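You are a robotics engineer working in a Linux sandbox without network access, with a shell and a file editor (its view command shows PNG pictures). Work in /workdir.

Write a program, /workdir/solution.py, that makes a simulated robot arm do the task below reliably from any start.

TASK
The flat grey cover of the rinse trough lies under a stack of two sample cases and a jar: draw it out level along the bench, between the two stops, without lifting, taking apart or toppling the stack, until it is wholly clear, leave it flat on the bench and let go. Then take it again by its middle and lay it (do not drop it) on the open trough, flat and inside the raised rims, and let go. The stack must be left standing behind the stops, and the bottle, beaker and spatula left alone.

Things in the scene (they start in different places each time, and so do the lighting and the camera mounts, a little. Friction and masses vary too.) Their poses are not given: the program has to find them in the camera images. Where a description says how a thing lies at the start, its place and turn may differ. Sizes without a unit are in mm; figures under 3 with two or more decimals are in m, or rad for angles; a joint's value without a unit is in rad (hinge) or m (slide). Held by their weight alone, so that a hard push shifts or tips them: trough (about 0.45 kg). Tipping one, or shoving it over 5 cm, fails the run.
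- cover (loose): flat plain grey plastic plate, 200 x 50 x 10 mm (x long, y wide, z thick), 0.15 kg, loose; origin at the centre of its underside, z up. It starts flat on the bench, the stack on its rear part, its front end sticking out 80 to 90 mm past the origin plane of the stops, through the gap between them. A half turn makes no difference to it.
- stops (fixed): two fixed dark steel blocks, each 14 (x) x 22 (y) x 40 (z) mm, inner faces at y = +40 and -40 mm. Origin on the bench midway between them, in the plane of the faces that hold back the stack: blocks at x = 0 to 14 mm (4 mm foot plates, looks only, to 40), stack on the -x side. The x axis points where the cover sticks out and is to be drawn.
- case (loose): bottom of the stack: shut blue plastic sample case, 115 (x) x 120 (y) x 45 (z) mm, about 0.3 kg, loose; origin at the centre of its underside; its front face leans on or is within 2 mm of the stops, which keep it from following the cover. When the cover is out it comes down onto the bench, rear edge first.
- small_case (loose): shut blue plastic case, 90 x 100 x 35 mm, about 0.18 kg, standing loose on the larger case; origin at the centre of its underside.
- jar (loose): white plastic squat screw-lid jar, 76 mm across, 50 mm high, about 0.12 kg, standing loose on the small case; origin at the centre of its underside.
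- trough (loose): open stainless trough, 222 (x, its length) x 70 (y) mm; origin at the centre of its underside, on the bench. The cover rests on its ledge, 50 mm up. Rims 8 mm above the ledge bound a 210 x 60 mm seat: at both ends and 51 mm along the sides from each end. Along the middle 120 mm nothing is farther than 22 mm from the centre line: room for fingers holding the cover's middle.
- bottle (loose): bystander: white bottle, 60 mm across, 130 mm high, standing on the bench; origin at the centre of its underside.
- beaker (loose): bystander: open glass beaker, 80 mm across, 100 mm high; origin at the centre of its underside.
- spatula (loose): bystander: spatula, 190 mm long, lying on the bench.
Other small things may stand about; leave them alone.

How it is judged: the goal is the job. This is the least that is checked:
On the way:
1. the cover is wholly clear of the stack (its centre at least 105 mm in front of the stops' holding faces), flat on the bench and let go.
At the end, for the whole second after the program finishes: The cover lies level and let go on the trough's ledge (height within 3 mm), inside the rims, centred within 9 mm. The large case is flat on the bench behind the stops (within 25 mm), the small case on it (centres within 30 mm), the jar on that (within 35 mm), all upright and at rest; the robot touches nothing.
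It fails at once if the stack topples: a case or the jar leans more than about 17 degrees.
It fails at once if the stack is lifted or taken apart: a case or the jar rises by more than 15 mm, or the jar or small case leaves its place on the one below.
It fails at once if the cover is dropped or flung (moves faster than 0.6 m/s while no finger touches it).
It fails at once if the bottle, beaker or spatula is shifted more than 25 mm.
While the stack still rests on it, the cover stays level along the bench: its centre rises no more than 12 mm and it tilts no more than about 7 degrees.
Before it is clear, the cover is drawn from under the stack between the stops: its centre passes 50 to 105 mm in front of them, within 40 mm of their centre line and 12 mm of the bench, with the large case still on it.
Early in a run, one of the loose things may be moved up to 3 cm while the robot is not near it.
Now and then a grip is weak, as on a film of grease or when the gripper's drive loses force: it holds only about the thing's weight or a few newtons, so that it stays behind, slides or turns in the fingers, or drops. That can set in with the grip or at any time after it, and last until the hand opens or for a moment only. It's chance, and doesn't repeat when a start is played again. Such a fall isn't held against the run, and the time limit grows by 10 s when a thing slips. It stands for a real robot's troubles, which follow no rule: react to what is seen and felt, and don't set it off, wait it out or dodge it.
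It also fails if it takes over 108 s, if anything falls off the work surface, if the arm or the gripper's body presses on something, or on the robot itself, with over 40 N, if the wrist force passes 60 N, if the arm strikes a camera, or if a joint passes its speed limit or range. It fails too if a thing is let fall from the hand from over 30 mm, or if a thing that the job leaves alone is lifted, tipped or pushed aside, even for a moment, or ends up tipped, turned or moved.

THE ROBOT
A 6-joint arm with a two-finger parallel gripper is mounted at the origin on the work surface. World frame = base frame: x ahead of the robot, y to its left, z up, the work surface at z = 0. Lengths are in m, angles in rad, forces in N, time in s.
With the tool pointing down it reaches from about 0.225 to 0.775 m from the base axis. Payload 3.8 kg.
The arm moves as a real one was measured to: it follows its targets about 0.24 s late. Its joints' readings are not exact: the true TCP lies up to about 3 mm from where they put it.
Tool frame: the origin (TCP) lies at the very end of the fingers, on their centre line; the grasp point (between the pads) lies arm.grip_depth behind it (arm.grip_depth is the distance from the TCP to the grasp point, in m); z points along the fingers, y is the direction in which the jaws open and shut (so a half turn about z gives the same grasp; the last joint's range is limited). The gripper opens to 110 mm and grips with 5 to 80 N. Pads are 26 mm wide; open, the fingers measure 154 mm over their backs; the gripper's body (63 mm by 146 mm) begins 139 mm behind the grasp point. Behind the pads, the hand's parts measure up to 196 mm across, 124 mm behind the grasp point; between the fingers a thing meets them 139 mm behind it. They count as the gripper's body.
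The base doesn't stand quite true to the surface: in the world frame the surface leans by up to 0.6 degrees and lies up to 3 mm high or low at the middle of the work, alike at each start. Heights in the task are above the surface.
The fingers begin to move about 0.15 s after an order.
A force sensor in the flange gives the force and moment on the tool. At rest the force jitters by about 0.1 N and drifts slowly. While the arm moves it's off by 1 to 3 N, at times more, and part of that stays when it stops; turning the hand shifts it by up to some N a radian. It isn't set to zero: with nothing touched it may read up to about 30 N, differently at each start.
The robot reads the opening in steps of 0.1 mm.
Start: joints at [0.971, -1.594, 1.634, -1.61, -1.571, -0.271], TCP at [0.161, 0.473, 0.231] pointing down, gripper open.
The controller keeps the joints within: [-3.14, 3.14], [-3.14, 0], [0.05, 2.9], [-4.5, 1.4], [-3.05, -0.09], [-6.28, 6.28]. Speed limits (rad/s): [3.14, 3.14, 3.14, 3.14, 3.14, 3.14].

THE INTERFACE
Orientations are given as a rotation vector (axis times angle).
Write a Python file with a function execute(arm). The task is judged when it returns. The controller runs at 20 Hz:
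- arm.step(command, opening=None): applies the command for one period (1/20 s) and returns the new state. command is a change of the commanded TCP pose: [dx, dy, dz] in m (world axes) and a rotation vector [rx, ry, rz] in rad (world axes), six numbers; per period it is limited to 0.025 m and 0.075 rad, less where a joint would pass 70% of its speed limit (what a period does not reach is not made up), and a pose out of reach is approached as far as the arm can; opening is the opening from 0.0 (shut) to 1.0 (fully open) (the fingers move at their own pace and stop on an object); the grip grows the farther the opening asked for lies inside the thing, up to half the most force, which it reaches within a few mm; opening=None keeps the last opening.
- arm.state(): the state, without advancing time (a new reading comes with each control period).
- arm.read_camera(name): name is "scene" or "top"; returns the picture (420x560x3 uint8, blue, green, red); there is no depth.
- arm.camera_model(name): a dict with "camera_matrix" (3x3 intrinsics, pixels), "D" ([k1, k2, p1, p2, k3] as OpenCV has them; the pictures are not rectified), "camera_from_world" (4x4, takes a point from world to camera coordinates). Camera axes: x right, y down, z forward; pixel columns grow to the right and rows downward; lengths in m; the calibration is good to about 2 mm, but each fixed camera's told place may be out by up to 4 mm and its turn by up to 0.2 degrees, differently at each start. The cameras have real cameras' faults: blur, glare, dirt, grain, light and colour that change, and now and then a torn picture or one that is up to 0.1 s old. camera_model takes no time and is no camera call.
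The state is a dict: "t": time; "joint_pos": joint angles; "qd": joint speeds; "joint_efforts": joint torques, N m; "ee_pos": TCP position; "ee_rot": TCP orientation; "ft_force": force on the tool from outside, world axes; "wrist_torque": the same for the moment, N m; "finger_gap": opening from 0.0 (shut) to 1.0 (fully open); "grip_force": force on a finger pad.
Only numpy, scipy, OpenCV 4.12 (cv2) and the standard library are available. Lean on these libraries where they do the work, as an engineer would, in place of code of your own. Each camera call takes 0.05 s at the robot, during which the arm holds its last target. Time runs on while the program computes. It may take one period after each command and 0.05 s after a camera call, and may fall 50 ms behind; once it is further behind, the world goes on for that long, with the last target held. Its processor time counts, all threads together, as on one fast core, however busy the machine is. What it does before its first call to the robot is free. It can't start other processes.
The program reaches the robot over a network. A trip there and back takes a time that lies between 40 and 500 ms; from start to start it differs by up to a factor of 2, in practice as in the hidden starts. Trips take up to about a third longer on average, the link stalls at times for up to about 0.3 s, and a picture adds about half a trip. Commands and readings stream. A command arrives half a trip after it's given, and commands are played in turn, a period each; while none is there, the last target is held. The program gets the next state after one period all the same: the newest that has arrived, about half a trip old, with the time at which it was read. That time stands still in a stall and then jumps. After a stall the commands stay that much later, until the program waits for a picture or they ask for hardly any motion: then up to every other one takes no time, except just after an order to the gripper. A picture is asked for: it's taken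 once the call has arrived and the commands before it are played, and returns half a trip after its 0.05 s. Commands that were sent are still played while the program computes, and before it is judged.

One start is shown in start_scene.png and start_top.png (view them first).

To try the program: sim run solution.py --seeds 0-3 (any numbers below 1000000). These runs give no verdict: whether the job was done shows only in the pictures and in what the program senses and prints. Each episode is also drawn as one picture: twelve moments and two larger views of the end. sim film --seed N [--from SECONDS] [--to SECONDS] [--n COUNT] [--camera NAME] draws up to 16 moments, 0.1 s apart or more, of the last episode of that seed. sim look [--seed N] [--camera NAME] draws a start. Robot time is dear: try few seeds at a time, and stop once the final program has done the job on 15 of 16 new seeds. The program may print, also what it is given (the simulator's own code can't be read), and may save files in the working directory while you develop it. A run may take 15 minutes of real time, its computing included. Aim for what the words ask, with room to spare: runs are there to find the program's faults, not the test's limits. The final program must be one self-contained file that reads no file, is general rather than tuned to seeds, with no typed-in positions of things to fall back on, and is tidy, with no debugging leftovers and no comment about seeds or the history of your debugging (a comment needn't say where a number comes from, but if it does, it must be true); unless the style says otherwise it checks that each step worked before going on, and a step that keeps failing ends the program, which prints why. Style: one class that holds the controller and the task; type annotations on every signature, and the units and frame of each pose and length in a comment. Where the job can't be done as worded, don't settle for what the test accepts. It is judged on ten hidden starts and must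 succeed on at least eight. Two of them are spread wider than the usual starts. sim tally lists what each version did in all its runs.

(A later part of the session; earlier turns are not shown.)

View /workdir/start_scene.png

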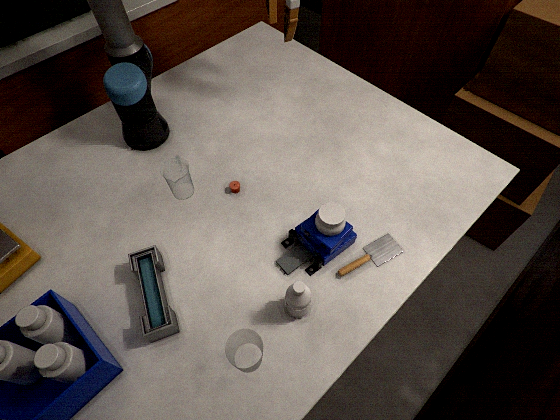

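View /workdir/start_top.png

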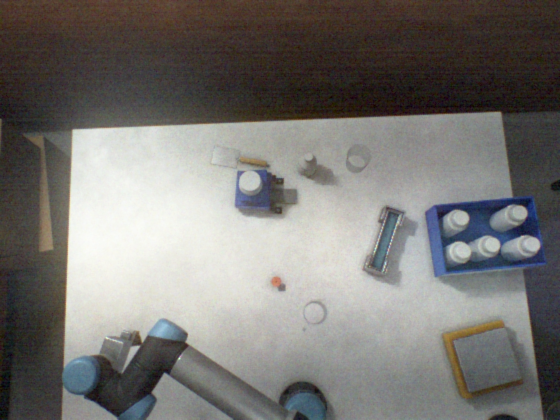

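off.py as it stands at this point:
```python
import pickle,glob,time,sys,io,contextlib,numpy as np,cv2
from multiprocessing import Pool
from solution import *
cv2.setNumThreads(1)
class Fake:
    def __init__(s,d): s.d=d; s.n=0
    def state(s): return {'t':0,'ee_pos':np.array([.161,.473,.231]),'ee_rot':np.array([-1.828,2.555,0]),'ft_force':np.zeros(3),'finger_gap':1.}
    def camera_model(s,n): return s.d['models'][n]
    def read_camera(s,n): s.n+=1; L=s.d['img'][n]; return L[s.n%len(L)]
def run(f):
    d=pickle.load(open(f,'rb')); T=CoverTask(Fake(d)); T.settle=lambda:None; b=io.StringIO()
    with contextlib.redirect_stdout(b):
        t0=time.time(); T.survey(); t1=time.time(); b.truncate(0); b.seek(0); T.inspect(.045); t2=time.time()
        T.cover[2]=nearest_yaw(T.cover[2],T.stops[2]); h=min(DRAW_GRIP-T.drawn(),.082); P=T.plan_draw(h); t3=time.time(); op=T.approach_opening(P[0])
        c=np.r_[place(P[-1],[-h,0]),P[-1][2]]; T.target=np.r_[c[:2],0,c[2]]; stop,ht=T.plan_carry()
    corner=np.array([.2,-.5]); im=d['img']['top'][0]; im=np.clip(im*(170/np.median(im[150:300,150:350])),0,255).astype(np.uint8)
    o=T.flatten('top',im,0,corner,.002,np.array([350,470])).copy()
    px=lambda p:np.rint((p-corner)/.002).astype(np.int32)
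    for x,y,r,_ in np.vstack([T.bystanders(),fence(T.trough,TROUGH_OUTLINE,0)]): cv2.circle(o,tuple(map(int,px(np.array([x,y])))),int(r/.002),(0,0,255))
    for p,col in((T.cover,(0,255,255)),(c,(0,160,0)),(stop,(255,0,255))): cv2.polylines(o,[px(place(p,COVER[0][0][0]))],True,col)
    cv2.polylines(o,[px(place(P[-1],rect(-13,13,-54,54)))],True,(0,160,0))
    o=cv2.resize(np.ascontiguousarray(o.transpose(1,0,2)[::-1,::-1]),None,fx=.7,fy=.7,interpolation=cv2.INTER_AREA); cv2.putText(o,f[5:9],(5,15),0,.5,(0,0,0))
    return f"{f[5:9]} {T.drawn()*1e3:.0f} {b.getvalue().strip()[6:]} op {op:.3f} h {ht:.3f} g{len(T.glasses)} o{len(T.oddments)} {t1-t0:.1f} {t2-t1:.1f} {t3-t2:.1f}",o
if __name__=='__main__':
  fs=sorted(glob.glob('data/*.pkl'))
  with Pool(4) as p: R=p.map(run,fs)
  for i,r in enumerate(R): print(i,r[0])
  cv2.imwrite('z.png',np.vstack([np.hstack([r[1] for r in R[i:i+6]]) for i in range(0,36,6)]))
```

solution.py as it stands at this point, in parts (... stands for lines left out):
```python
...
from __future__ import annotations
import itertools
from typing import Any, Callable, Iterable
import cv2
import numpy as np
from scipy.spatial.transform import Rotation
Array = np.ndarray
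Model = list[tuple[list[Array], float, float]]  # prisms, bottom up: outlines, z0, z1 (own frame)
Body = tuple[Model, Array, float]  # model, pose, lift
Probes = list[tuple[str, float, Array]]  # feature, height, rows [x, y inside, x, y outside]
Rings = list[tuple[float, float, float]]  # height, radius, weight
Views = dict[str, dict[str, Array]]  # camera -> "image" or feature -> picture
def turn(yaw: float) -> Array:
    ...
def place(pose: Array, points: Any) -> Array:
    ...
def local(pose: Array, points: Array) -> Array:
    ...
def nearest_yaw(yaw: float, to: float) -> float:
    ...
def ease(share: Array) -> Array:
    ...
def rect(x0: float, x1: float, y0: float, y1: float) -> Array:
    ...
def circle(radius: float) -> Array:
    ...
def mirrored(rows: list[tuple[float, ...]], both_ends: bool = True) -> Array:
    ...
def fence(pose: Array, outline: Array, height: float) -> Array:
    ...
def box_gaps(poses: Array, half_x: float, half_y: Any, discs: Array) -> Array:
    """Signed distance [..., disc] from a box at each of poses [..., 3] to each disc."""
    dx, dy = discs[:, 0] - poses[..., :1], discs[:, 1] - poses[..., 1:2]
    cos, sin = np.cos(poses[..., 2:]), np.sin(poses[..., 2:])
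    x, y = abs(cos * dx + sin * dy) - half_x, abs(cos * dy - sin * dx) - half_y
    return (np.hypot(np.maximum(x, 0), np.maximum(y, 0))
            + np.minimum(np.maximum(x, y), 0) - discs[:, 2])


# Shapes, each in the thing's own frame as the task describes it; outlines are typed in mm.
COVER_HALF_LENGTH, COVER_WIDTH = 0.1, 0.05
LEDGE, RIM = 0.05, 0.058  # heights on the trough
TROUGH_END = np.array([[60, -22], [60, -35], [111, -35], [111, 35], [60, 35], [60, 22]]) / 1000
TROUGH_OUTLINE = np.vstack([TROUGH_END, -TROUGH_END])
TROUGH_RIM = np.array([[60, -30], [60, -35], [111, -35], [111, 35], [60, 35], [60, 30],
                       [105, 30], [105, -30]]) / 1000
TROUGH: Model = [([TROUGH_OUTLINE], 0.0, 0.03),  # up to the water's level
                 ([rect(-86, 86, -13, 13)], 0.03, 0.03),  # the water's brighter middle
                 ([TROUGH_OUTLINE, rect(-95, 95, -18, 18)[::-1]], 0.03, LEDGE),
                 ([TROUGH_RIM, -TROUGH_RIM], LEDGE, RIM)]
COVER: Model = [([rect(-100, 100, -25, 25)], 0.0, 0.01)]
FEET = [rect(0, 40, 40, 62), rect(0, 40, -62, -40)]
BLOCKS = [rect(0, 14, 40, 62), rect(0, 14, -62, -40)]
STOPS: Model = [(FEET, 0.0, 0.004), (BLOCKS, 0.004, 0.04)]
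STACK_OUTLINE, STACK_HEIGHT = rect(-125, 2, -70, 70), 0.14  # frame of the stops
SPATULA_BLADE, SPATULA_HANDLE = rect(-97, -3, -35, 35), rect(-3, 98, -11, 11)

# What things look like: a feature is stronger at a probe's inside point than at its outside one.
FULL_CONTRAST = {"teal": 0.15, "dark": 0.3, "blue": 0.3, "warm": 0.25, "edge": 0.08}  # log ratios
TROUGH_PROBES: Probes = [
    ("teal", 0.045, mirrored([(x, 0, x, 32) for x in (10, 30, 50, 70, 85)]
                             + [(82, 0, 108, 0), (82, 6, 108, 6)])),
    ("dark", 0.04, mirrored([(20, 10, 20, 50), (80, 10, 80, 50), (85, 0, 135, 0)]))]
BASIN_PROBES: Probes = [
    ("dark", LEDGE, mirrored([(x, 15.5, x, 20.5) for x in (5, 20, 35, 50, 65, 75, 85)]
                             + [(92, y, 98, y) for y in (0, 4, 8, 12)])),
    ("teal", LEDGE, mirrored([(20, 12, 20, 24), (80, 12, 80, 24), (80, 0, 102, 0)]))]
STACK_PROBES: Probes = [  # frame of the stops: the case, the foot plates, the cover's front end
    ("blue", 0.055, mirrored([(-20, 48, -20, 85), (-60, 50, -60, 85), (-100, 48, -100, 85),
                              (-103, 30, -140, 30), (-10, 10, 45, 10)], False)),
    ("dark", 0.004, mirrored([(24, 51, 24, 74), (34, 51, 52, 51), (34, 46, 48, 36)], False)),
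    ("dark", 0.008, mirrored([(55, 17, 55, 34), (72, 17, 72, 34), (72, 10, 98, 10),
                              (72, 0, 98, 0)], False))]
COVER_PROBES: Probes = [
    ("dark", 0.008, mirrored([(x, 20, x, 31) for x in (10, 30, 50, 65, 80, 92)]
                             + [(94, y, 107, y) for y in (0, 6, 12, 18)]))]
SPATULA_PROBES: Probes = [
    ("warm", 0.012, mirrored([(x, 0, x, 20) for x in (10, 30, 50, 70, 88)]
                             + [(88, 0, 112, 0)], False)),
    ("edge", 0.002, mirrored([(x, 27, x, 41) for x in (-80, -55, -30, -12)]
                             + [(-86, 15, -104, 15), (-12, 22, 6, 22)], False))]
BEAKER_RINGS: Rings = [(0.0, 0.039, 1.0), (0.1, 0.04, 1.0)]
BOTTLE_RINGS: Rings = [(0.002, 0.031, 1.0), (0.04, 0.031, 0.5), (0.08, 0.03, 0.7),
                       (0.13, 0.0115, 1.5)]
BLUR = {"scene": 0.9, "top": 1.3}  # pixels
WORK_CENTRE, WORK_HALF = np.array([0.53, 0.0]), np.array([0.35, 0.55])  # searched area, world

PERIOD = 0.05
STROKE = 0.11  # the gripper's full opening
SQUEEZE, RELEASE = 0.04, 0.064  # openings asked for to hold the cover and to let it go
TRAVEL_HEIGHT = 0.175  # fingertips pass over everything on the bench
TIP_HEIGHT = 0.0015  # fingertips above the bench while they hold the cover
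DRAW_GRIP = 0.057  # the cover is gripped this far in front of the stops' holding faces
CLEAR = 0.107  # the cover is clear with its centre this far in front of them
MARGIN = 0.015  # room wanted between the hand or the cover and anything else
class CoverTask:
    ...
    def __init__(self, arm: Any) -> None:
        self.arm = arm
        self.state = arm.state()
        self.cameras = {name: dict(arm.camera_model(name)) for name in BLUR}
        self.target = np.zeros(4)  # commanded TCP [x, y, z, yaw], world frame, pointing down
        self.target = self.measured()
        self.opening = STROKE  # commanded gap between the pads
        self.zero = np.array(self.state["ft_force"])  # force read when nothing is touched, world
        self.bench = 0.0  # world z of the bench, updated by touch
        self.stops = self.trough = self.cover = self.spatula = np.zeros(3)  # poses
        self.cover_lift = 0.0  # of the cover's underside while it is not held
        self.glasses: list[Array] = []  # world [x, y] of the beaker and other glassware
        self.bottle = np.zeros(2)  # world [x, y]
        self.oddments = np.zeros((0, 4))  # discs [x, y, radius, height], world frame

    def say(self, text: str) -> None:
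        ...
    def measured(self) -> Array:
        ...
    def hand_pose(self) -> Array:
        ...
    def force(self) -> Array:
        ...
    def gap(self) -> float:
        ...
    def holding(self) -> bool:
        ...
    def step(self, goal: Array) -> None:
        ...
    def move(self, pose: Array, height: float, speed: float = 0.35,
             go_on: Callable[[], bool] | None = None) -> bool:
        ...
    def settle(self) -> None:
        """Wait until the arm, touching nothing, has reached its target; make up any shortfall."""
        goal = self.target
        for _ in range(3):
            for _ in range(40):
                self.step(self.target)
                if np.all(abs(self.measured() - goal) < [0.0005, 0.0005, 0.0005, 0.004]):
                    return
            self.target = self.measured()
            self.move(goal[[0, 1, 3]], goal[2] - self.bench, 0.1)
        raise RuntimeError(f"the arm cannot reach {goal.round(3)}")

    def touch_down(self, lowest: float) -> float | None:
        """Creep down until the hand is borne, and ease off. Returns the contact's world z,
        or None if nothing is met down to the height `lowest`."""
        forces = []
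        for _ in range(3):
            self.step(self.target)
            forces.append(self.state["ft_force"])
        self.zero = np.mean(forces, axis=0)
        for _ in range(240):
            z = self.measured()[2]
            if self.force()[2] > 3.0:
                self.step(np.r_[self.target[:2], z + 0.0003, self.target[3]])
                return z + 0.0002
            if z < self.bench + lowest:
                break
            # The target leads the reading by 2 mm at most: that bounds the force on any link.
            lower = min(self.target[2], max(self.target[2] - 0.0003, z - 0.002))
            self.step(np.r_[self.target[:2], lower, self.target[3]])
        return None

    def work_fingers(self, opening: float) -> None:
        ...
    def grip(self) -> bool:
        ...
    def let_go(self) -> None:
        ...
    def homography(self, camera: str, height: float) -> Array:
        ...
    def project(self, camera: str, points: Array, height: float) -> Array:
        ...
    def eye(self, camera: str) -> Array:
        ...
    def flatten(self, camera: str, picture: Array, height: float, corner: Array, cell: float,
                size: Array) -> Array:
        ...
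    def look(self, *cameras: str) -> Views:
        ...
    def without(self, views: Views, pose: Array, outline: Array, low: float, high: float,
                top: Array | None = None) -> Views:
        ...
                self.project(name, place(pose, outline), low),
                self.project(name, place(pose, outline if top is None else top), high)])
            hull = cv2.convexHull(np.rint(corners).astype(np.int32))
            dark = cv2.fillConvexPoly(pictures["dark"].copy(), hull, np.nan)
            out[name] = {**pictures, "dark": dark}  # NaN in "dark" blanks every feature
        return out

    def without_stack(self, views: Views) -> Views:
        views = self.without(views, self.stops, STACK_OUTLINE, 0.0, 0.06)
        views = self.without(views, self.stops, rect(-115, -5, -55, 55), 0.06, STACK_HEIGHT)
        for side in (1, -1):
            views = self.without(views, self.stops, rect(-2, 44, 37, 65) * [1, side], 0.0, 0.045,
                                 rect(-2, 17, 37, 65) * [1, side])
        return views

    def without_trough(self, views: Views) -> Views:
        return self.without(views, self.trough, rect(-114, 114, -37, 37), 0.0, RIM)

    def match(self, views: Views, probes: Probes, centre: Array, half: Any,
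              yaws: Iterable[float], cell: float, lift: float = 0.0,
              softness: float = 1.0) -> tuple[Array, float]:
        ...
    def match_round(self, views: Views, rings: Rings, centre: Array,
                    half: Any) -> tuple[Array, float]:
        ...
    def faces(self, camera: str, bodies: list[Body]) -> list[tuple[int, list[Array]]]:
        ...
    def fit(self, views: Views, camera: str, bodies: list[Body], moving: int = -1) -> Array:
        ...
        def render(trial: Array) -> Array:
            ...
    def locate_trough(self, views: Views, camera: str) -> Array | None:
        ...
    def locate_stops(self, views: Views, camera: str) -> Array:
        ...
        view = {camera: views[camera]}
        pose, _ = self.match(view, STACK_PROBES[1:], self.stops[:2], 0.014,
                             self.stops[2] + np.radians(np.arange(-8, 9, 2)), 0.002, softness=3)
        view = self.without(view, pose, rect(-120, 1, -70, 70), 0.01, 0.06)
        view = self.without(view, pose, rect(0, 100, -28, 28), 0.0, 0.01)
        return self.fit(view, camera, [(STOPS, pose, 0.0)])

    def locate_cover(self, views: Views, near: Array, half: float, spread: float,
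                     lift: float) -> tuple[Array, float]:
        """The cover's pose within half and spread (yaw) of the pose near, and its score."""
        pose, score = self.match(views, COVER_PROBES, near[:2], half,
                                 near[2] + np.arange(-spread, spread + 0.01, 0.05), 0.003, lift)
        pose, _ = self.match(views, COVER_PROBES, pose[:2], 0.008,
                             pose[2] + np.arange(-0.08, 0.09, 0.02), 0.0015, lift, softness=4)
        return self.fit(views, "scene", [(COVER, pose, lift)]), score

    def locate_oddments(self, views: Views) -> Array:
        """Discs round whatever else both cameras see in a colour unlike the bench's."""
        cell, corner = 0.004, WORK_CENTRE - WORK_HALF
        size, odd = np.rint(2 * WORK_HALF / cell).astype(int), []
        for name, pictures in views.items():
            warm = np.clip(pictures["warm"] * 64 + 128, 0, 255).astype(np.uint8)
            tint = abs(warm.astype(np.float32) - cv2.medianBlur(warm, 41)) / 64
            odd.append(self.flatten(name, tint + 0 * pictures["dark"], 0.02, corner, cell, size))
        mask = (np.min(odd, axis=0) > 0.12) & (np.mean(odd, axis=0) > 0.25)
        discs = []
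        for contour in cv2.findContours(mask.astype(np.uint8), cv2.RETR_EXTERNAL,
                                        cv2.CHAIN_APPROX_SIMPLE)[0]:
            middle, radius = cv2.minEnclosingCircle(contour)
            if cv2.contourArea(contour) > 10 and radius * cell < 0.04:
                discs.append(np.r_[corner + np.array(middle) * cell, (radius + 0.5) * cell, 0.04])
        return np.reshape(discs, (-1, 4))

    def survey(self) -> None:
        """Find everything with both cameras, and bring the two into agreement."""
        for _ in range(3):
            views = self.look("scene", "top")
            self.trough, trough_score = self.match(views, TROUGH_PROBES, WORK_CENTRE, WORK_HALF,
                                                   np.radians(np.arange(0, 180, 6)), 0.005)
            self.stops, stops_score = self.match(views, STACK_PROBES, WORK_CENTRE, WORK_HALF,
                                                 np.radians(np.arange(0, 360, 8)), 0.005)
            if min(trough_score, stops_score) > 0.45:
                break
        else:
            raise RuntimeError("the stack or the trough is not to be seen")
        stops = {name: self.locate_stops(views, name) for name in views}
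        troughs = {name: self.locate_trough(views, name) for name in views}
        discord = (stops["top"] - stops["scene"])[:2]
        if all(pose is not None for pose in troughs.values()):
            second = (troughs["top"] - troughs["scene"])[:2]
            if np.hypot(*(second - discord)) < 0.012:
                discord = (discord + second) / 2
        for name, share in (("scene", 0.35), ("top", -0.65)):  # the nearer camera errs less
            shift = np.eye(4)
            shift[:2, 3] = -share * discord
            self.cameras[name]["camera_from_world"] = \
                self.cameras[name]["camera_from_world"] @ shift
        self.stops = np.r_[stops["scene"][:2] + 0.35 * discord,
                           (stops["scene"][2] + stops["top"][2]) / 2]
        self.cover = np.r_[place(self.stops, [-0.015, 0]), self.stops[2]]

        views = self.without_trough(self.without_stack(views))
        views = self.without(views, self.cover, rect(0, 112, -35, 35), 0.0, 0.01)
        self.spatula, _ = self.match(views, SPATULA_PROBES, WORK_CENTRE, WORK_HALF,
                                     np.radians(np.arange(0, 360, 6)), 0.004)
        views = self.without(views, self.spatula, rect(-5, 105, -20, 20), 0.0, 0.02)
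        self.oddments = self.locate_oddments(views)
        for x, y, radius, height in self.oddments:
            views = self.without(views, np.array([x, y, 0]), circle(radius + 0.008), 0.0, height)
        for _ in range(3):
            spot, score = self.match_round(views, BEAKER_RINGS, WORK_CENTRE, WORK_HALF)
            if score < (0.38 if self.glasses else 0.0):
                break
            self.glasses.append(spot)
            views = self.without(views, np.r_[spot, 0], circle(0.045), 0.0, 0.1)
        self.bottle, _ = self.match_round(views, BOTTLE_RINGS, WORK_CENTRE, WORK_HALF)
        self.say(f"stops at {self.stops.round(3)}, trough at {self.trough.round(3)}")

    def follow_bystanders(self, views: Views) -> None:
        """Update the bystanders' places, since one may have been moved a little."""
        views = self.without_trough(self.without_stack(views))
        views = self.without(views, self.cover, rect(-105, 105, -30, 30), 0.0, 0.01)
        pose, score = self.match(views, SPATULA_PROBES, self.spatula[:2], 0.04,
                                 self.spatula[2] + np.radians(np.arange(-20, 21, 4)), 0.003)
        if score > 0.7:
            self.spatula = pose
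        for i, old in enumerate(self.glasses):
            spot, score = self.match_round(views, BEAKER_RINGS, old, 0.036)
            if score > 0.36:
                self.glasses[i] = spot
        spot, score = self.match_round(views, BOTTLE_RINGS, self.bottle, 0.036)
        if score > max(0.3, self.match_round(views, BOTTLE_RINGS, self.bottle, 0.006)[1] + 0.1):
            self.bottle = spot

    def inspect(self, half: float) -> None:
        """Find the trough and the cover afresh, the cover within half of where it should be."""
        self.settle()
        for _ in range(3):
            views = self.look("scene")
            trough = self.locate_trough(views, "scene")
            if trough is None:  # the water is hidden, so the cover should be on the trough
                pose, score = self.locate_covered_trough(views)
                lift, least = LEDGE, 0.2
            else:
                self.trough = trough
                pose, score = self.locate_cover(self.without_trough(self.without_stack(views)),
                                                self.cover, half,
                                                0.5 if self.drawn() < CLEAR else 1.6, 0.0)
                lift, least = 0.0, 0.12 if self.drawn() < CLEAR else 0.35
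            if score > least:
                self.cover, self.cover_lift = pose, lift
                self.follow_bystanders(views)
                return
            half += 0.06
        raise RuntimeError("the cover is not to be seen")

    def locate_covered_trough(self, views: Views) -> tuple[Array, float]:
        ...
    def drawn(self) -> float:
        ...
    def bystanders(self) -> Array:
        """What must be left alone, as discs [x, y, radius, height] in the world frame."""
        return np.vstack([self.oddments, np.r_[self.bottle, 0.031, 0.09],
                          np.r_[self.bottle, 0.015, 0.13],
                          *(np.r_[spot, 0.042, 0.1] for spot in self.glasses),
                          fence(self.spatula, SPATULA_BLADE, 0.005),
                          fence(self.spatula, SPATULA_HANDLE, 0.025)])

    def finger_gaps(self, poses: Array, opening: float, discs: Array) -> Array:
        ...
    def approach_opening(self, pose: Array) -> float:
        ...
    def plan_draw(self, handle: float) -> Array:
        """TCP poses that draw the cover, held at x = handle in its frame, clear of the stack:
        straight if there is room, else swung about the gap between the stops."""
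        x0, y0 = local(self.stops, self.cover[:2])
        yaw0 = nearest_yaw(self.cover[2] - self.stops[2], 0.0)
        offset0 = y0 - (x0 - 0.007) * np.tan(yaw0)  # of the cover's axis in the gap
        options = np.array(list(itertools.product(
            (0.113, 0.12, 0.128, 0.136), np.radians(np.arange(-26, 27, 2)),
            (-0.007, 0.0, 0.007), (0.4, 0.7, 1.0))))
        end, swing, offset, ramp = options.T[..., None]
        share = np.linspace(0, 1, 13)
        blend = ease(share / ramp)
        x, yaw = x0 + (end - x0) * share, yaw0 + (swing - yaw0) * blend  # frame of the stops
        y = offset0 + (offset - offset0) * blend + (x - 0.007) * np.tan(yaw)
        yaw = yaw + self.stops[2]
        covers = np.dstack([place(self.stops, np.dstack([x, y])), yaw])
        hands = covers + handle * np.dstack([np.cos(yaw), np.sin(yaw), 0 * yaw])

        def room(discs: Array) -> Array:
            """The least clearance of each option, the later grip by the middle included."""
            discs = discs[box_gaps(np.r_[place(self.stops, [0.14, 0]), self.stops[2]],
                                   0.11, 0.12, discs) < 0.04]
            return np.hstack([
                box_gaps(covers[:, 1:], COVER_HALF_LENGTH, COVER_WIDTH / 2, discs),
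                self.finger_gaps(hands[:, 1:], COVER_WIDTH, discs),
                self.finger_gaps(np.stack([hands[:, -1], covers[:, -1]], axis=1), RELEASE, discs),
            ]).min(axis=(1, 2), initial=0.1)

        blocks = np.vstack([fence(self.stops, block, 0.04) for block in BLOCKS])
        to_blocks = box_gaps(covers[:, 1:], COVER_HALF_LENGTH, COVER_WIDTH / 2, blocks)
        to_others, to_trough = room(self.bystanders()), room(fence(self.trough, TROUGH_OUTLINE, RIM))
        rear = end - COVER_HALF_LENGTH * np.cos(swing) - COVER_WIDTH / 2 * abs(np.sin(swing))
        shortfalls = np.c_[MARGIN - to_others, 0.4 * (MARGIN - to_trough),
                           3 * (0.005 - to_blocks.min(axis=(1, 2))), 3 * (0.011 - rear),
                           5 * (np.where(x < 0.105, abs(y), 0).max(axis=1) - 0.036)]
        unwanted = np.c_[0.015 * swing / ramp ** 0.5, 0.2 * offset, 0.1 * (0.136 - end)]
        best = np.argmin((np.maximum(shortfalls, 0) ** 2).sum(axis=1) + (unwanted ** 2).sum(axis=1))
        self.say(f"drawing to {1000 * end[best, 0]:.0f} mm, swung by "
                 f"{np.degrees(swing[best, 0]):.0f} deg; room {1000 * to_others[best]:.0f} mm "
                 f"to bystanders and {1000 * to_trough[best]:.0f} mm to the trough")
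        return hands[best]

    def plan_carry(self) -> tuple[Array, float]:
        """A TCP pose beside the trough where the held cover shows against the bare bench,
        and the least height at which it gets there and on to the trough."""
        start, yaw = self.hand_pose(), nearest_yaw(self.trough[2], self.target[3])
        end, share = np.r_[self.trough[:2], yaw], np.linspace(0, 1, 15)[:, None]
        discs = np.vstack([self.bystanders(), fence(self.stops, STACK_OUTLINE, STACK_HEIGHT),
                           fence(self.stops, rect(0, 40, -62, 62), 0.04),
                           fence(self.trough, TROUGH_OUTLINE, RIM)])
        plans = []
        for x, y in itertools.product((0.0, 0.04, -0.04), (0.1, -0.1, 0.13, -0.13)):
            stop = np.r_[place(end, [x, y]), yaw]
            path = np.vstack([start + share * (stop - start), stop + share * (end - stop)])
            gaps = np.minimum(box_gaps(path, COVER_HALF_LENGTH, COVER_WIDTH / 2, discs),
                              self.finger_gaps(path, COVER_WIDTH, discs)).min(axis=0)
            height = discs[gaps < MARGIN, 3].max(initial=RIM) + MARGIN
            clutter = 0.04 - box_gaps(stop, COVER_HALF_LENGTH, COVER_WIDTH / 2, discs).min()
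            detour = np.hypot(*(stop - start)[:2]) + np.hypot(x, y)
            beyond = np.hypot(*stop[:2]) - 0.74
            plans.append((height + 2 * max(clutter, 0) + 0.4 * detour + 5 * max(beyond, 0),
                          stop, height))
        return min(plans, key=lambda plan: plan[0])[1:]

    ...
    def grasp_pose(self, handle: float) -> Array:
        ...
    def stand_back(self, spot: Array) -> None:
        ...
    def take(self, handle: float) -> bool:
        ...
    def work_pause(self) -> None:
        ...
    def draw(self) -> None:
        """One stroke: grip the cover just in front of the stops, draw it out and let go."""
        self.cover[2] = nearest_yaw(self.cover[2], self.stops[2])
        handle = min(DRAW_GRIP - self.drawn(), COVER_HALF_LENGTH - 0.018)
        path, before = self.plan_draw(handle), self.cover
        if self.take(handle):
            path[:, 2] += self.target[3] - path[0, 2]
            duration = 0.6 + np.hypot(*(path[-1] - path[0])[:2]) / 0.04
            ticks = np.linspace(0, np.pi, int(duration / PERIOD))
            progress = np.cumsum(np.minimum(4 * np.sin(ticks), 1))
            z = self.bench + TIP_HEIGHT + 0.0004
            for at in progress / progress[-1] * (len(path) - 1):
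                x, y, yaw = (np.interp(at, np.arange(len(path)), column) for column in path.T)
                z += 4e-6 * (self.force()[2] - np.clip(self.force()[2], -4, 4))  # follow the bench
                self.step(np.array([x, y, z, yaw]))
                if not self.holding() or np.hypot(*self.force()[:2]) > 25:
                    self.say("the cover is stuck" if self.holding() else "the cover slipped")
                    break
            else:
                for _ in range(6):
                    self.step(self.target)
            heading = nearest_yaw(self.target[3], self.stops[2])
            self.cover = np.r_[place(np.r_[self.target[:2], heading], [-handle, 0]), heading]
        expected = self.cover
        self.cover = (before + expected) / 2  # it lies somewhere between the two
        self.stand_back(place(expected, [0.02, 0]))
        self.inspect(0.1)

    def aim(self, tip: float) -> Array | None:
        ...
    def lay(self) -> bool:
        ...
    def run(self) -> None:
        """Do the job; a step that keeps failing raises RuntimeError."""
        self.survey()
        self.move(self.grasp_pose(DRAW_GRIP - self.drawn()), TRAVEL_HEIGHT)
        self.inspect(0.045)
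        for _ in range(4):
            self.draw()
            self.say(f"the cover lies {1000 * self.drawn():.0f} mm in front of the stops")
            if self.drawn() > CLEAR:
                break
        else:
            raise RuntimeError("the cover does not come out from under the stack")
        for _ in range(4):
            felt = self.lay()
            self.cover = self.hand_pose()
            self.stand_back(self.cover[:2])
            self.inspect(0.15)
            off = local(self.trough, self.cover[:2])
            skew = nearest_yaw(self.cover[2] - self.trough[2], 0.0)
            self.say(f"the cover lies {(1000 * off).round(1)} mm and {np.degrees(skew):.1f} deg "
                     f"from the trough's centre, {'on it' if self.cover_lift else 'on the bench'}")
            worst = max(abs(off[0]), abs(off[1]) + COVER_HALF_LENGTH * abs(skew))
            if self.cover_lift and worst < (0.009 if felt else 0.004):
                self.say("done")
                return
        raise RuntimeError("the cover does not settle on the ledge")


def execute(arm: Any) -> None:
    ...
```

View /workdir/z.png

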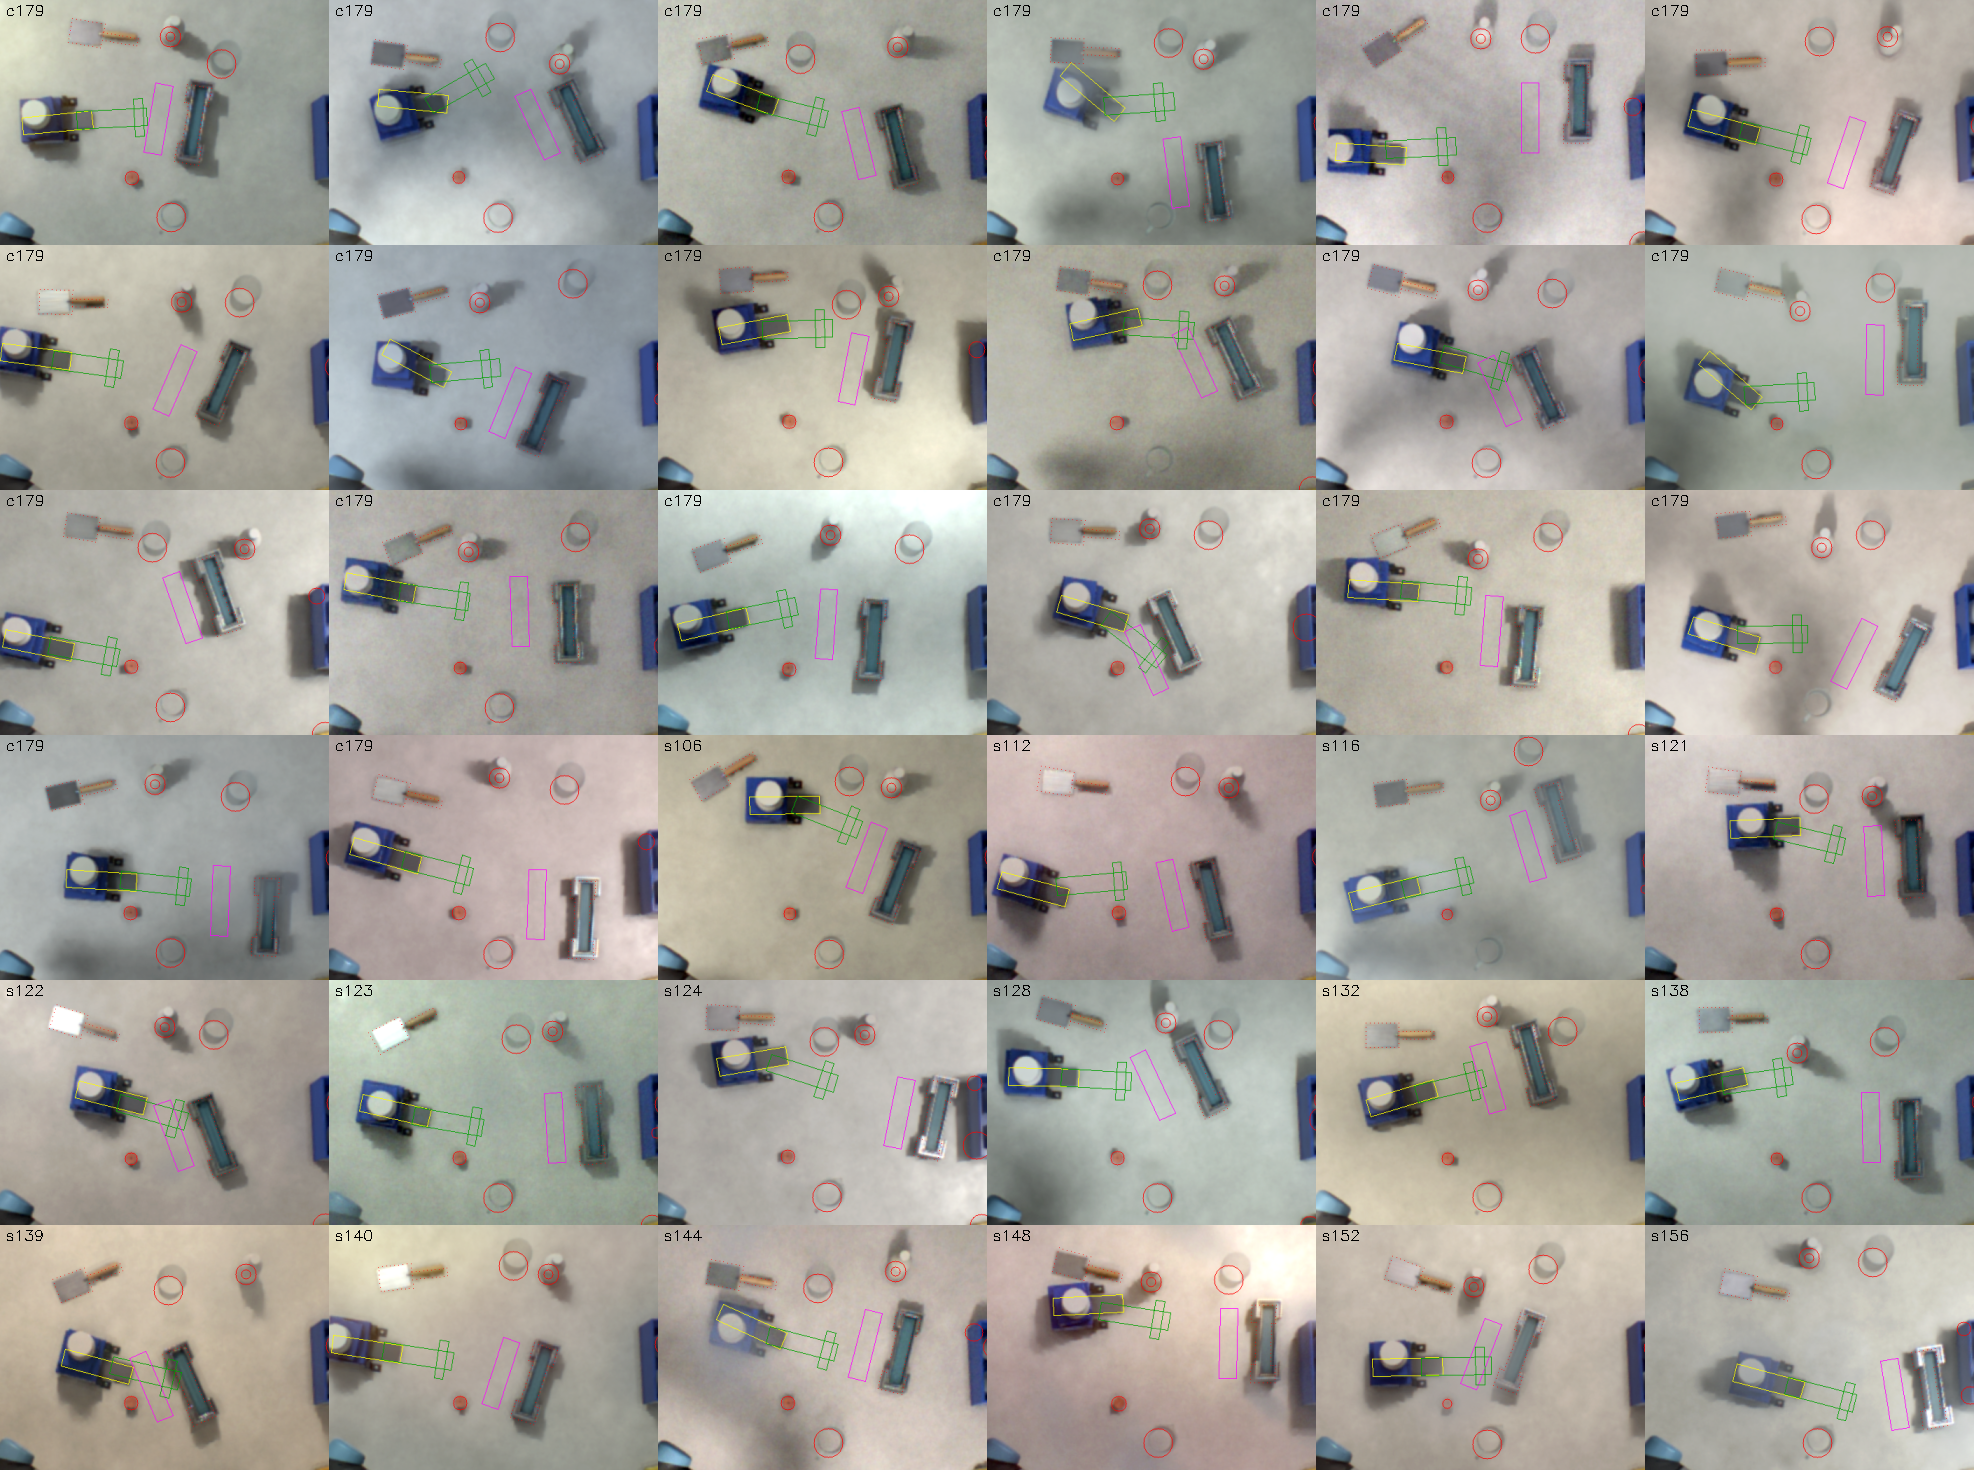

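```bash
cd /workdir; cat > t5.py <<'E'
from off import *
def run(f):
    d=pickle.load(open(f,'rb')); T=CoverTask(Fake(d)); 
    with contextlib.redirect_stdout(io.StringIO()): T.survey()
    v=T.look('scene','top'); c=np.array([.285,-.053])
    if T.match_round(v,[(0,.035,1)],c,.02)[1]<.3: return None
    return [[T.match_round(v,[(z,r,1)],c,.015)[1] for r in(.028,.031,.034,.037,.04,.043)] for z in(0,.004,.06,.08,.09,.1,.11,.12,.13)]
with Pool(4) as p: R=[r for r in p.map(run,sorted(glob.glob('data/*.pkl'))) if r]
print(len(R));print(np.mean(R,0).round(2))
E
OMP_NUM_THREADS=1 python3 t5.py
```

```text
28
[[0.56 0.61 0.62 0.52 0.45 0.39]
 [0.56 0.62 0.6  0.54 0.46 0.39]
 [0.41 0.39 0.42 0.42 0.43 0.32]
 [0.48 0.46 0.45 0.44 0.43 0.33]
 [0.53 0.49 0.51 0.47 0.48 0.35]
 [0.48 0.48 0.52 0.51 0.48 0.37]
 [0.4  0.43 0.48 0.5  0.5  0.38]
 [0.37 0.37 0.4  0.42 0.41 0.36]
 [0.37 0.35 0.36 0.36 0.33 0.27]]
```

```bash
cd /workdir; python3 - <<'E'
s=open('solution.py').read()
def rep(a,b):
    global s
    assert s.count(a)==1,(s.count(a),a); s=s.replace(a,b)
def between(a,b,new):
    global s
    i=s.index(a); j=s.index(b,i); s=s[:i]+new+s[j:]
between("BEAKER_RINGS: Rings","BLUR =",'''ROUND_THINGS: dict[str, Rings] = {  # "glass" stands for any narrower glassware that may be about
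    "beaker": [(0.0, 0.039, 1.0), (0.1, 0.04, 1.0)],
    "glass": [(0.002, 0.033, 1.5), (0.1, 0.036, 1.0)],
    "bottle": [(0.002, 0.031, 1.0), (0.04, 0.031, 0.5), (0.08, 0.03, 0.7), (0.13, 0.0115, 1.5)]}
ROUND_SIZES = {"beaker": [(0.041, 0.1)], "glass": [(0.045, 0.14)],  # discs: radius, height
               "bottle": [(0.031, 0.09), (0.015, 0.13)]}
''')
between("        self.glasses: list","        self.oddments =",'''        self.rounds: dict[str, Array] = {}  # world [x, y] of the ROUND_THINGS that are present
''')
between("        for _ in range(3):\n            spot, score = self.match_round(views, BEAKER","        self.say(f\"stops at",'''        while len(self.rounds) < len(ROUND_THINGS):  # the surest first, so none is taken twice
            found = {name: self.match_round(views, rings, WORK_CENTRE, WORK_HALF)
                     for name, rings in ROUND_THINGS.items() if name not in self.rounds}
            found = {name: hit for name, hit in found.items() if name != "glass" or hit[1] > 0.33}
            if not found:
                break
            name = max(found, key=lambda key: found[key][1])
            self.rounds[name] = found[name][0]
            for radius, height in ROUND_SIZES[name]:
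                views = self.without(views, np.r_[found[name][0], 0], circle(radius + 0.005),
                                     0.0, height)
''')
between("        for i, old in enumerate(self.glasses)","    def inspect",'''        for name, old in self.rounds.items():
            spot, score = self.match_round(views, ROUND_THINGS[name], old, 0.036)
            if score > max(0.3, self.match_round(views, ROUND_THINGS[name], old, 0.003)[1] + 0.1):
                self.rounds[name] = spot

''')
between("        return np.vstack([self.oddments, np.r_[self.bottle","                          fence(self.spatula, SPATULA_BLADE",'''        rounds = [np.r_[spot, size] for name, spot in self.rounds.items()
                  for size in ROUND_SIZES[name]]
        return np.vstack([self.oddments, *rounds,
''')
between("    def without_stack","    def without_trough",'''    def without_stack(self, views: Views) -> Views:
        for outline, height in STACK:
            views = self.without(views, self.stops, outline, 0.0, height)
        return views

''')
rep('''STACK_OUTLINE, STACK_HEIGHT = rect(-125, 2, -70, 70), 0.14  # frame of the stops
''','''STACK = [(rect(-125, 2, -70, 70), 0.056), (rect(-115, -8, -55, 55), 0.14),  # outline, height
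         (rect(0, 16, 38, 64), 0.041), (rect(0, 16, -64, -38), 0.041),  # with room to spare, in
         (rect(0, 43, 38, 64), 0.005), (rect(0, 43, -64, -38), 0.005)]  # the frame of the stops
''')
rep('''        discs = np.vstack([self.bystanders(), fence(self.stops, STACK_OUTLINE, STACK_HEIGHT),
                           fence(self.stops, rect(0, 40, -62, 62), 0.04),
                           fence(self.trough, TROUGH_OUTLINE, RIM)])''','''        discs = np.vstack([self.bystanders(), fence(self.trough, TROUGH_OUTLINE, RIM),
                           *(fence(self.stops, outline, height) for outline, height in STACK)])''')
between("    def locate_cover(","    def locate_oddments",'''    def locate_cover(self, views: Views, near: Array, half: float, spread: float,
                     lift: float) -> tuple[Array, float]:
        """The cover's pose within half and spread (yaw) of the pose near, and its score."""
        pose, score = self.match(views, COVER_PROBES, near[:2], half,
                                 near[2] + np.linspace(-spread, spread, 1 + 2 * round(25 * spread)),
                                 0.0025, lift)
        pose, _ = self.match(views, COVER_PROBES, pose[:2], 0.008,
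                             pose[2] + np.linspace(-0.04, 0.04, 5), 0.001, lift, softness=4)
        return self.fit(views, "scene", [(COVER, pose, lift)]), score

''')
rep("def inspect(self, half: float) -> None:\n        \"\"\"Find the trough and the cover afresh, the cover within half of where it should be.\"\"\"","def inspect(self, half: float, spread: float) -> None:\n        \"\"\"Find things afresh, the cover within half and spread (yaw) of where it should be.\"\"\"")
rep('''self.cover, half,
                                                0.5 if self.drawn() < CLEAR else 1.6, 0.0)''','''self.cover, half, spread, 0.0)''')
rep("            half += 0.06\n","            half, spread = half + 0.06, min(spread + 0.2, np.pi / 2)\n")
rep("self.inspect(0.045)","self.inspect(0.04, 0.04)")
rep("self.inspect(0.1)\n","self.inspect(0.09, 0.04 + abs(expected[2] - before[2]) / 2)\n")
rep("self.inspect(0.15)","self.inspect(0.15, np.pi / 2)")
rep('''        to_others, to_trough = room(self.bystanders()), room(fence(self.trough, TROUGH_OUTLINE, RIM))
''','''        to_others = room(self.bystanders())
        to_trough = room(fence(self.trough, TROUGH_OUTLINE, RIM))
        front = covers[:, -1:, :2] + 0.1 * np.dstack([np.cos(yaw), np.sin(yaw)])[:, -1:]
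        corners = front + np.array([[-0.025], [0.025]]) * np.dstack([-np.sin(yaw), np.cos(yaw)])[:, -1:]
        facing = np.sign(local(self.trough, self.stops[:2])[1])
        across = local(self.trough, corners)
        overlap = np.where(abs(across[..., 0]) < 0.111, facing * across[..., 1] - 0.022, 0.1).min(axis=1)
        to_trough = np.minimum(to_trough, overlap)
''')
open('solution.py','w').write(s)
E
sed -i 's/T.inspect(.045)/T.inspect(.04,.04)/; s/g{len(T.glasses)}/g{len(T.rounds)}/; s/{T.drawn()\*1e3:.0f}/{(local(T.stops,place(T.cover,[.1,0]))*1e3).round(0)} {np.degrees(T.cover[2]-T.stops[2]):.1f}/' off.py; OMP_NUM_THREADS=1 python3 off.py
```

View /workdir/z.png

```text
0 c179 [80. -2.] -3.6  drawing to 136 mm, swung by 0 deg; room 98 mm to bystanders and 100 mm to the trough op 0.080 h 0.073 g3 o2 1.5 0.5 0.0
1 c179 [87.  0.] 5.2  drawing to 136 mm, swung by 0 deg; room 47 mm to bystanders and 100 mm to the trough op 0.080 h 0.073 g3 o1 1.5 0.4 0.0
2 c179 [84. -1.] 4.6  drawing to 136 mm, swung by 0 deg; room 37 mm to bystanders and 100 mm to the trough op 0.080 h 0.073 g3 o3 1.5 0.5 0.0
3 c179 [89.  1.] -1.4  drawing to 136 mm, swung by 0 deg; room 92 mm to bystanders and 100 mm to the trough op 0.080 h 0.073 g3 o2 1.6 0.3 0.0
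4 c179 [93. -1.] 1.8  drawing to 136 mm, swung by 8 deg; room 15 mm to bystanders and 100 mm to the trough op 0.080 h 0.073 g3 o3 1.4 0.4 0.0
5 c179 [87. -6.] -7.5  drawing to 136 mm, swung by 0 deg; room 42 mm to bystanders and 100 mm to the trough op 0.080 h 0.073 g3 o2 1.4 0.3 0.0
6 c179 [87.  2.] 1.5  drawing to 136 mm, swung by 0 deg; room 84 mm to bystanders and 100 mm to the trough op 0.080 h 0.073 g3 o2 1.7 0.4 0.0
7 c179 [79. -4.] 1.9  drawing to 136 mm, swung by 0 deg; room 53 mm to bystanders and 100 mm to the trough op 0.080 h 0.073 g3 o3 1.5 0.3 0.0
8 c179 [92.  0.] 1.7  drawing to 113 mm, swung by -8 deg; room 15 mm to bystanders and 100 mm to the trough op 0.080 h 0.155 g3 o4 1.4 0.4 0.0
9 c179 [87.  5.] 3.7  drawing to 120 mm, swung by -16 deg; room 8 mm to bystanders and 46 mm to the trough op 0.069 h 0.073 g3 o4 1.6 0.3 0.0
10 c179 [ 83. -10.] 0.9  drawing to 113 mm, swung by -2 deg; room 100 mm to bystanders and 6 mm to the trough op 0.080 h 0.073 g3 o2 1.4 0.4 0.0
11 c179 [80.  0.] 1.2  drawing to 120 mm, swung by 16 deg; room 13 mm to bystanders and 100 mm to the trough op 0.080 h 0.073 g3 o4 1.4 0.4 0.0
12 c179 [82. -9.] -2.0  drawing to 113 mm, swung by 0 deg; room 20 mm to bystanders and 100 mm to the trough op 0.080 h 0.073 g3 o4 1.4 0.4 0.0
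13 c179 [79. -0.] -0.4  drawing to 136 mm, swung by 0 deg; room 47 mm to bystanders and 100 mm to the trough op 0.080 h 0.073 g3 o2 1.4 0.3 0.0
14 c179 [90.  2.] 2.3  drawing to 136 mm, swung by 0 deg; room 98 mm to bystanders and 100 mm to the trough op 0.080 h 0.073 g3 o2 1.3 0.3 0.0
15 c179 [91. -4.] 0.5  drawing to 113 mm, swung by -24 deg; room 20 mm to bystanders and 5 mm to the trough op 0.080 h 0.073 g3 o3 1.4 0.4 0.1
16 c179 [93. -3.] 2.9  drawing to 136 mm, swung by 0 deg; room 22 mm to bystanders and 100 mm to the trough op 0.080 h 0.073 g3 o3 1.4 0.3 0.0
17 c179 [88. -1.] 1.2  drawing to 120 mm, swung by 14 deg; room 13 mm to bystanders and 100 mm to the trough op 0.080 h 0.073 g3 o1 1.4 0.3 0.0
18 c179 [82. -3.] 2.1  drawing to 136 mm, swung by 0 deg; room 21 mm to bystanders and 100 mm to the trough op 0.075 h 0.073 g3 o2 1.4 0.4 0.0
19 c179 [85. -3.] -1.2  drawing to 136 mm, swung by 0 deg; room 35 mm to bystanders and 100 mm to the trough op 0.080 h 0.073 g3 o3 1.4 0.4 0.0
20 s106 [90. -4.] 3.4  drawing to 128 mm, swung by -22 deg; room 8 mm to bystanders and 100 mm to the trough op 0.080 h 0.073 g3 o2 1.4 0.4 0.0
21 s112 [79. -4.] -1.1  drawing to 136 mm, swung by 20 deg; room 15 mm to bystanders and 100 mm to the trough op 0.080 h 0.115 g3 o2 1.3 0.3 0.0
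22 s116 [87.  5.] 8.5  drawing to 136 mm, swung by 0 deg; room 26 mm to bystanders and 100 mm to the trough op 0.080 h 0.073 g3 o3 1.5 0.5 0.0
23 s121 [88.  2.] 1.7  drawing to 120 mm, swung by -18 deg; room -2 mm to bystanders and 100 mm to the trough op 0.064 h 0.155 g3 o1 1.6 0.4 0.0
24 s122 [89. -4.] -4.3  drawing to 113 mm, swung by -6 deg; room 71 mm to bystanders and 6 mm to the trough op 0.080 h 0.073 g3 o3 1.4 0.4 0.0
25 s123 [82.  3.] -1.5  drawing to 136 mm, swung by 0 deg; room 23 mm to bystanders and 100 mm to the trough op 0.080 h 0.073 g3 o5 1.4 0.4 0.0
26 s124 [92.  4.] 2.1  drawing to 128 mm, swung by -26 deg; room -10 mm to bystanders and 100 mm to the trough op 0.080 h 0.155 g3 o4 1.5 0.3 0.0
27 s128 [86.  2.] 2.5  drawing to 136 mm, swung by 0 deg; room 83 mm to bystanders and 100 mm to the trough op 0.080 h 0.073 g3 o4 1.5 0.4 0.0
28 s132 [86.  3.] 1.5  drawing to 136 mm, swung by 0 deg; room 88 mm to bystanders and 100 mm to the trough op 0.080 h 0.073 g3 o2 1.4 0.4 0.0
29 s138 [93. -1.] -2.5  drawing to 120 mm, swung by -8 deg; room 13 mm to bystanders and 100 mm to the trough op 0.080 h 0.105 g3 o2 1.4 0.4 0.0
30 s139 [90. -7.] -1.5  drawing to 128 mm, swung by 0 deg; room 14 mm to bystanders and -13 mm to the trough op 0.075 h 0.115 g3 o2 1.4 0.3 0.0
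31 s140 [87. -3.] -0.9  drawing to 136 mm, swung by 0 deg; room 61 mm to bystanders and 100 mm to the trough op 0.080 h 0.073 g3 o2 1.4 0.3 0.0
32 s144 [81. -3.] 1.1  drawing to 136 mm, swung by 0 deg; room 47 mm to bystanders and 100 mm to the trough op 0.080 h 0.073 g3 o3 1.4 0.4 0.0
33 s148 [91.  4.] -3.9  drawing to 128 mm, swung by -14 deg; room 10 mm to bystanders and 100 mm to the trough op 0.064 h 0.073 g3 o2 1.5 0.5 0.0
34 s152 [91.  2.] 1.4  drawing to 128 mm, swung by 0 deg; room 39 mm to bystanders and 17 mm to the trough op 0.080 h 0.073 g3 o2 1.5 0.3 0.0
35 s156 [83.  1.] 1.3  drawing to 136 mm, swung by 0 deg; room 28 mm to bystanders and 100 mm to the trough op 0.080 h 0.073 g3 o2 1.3 0.4 0.0
```

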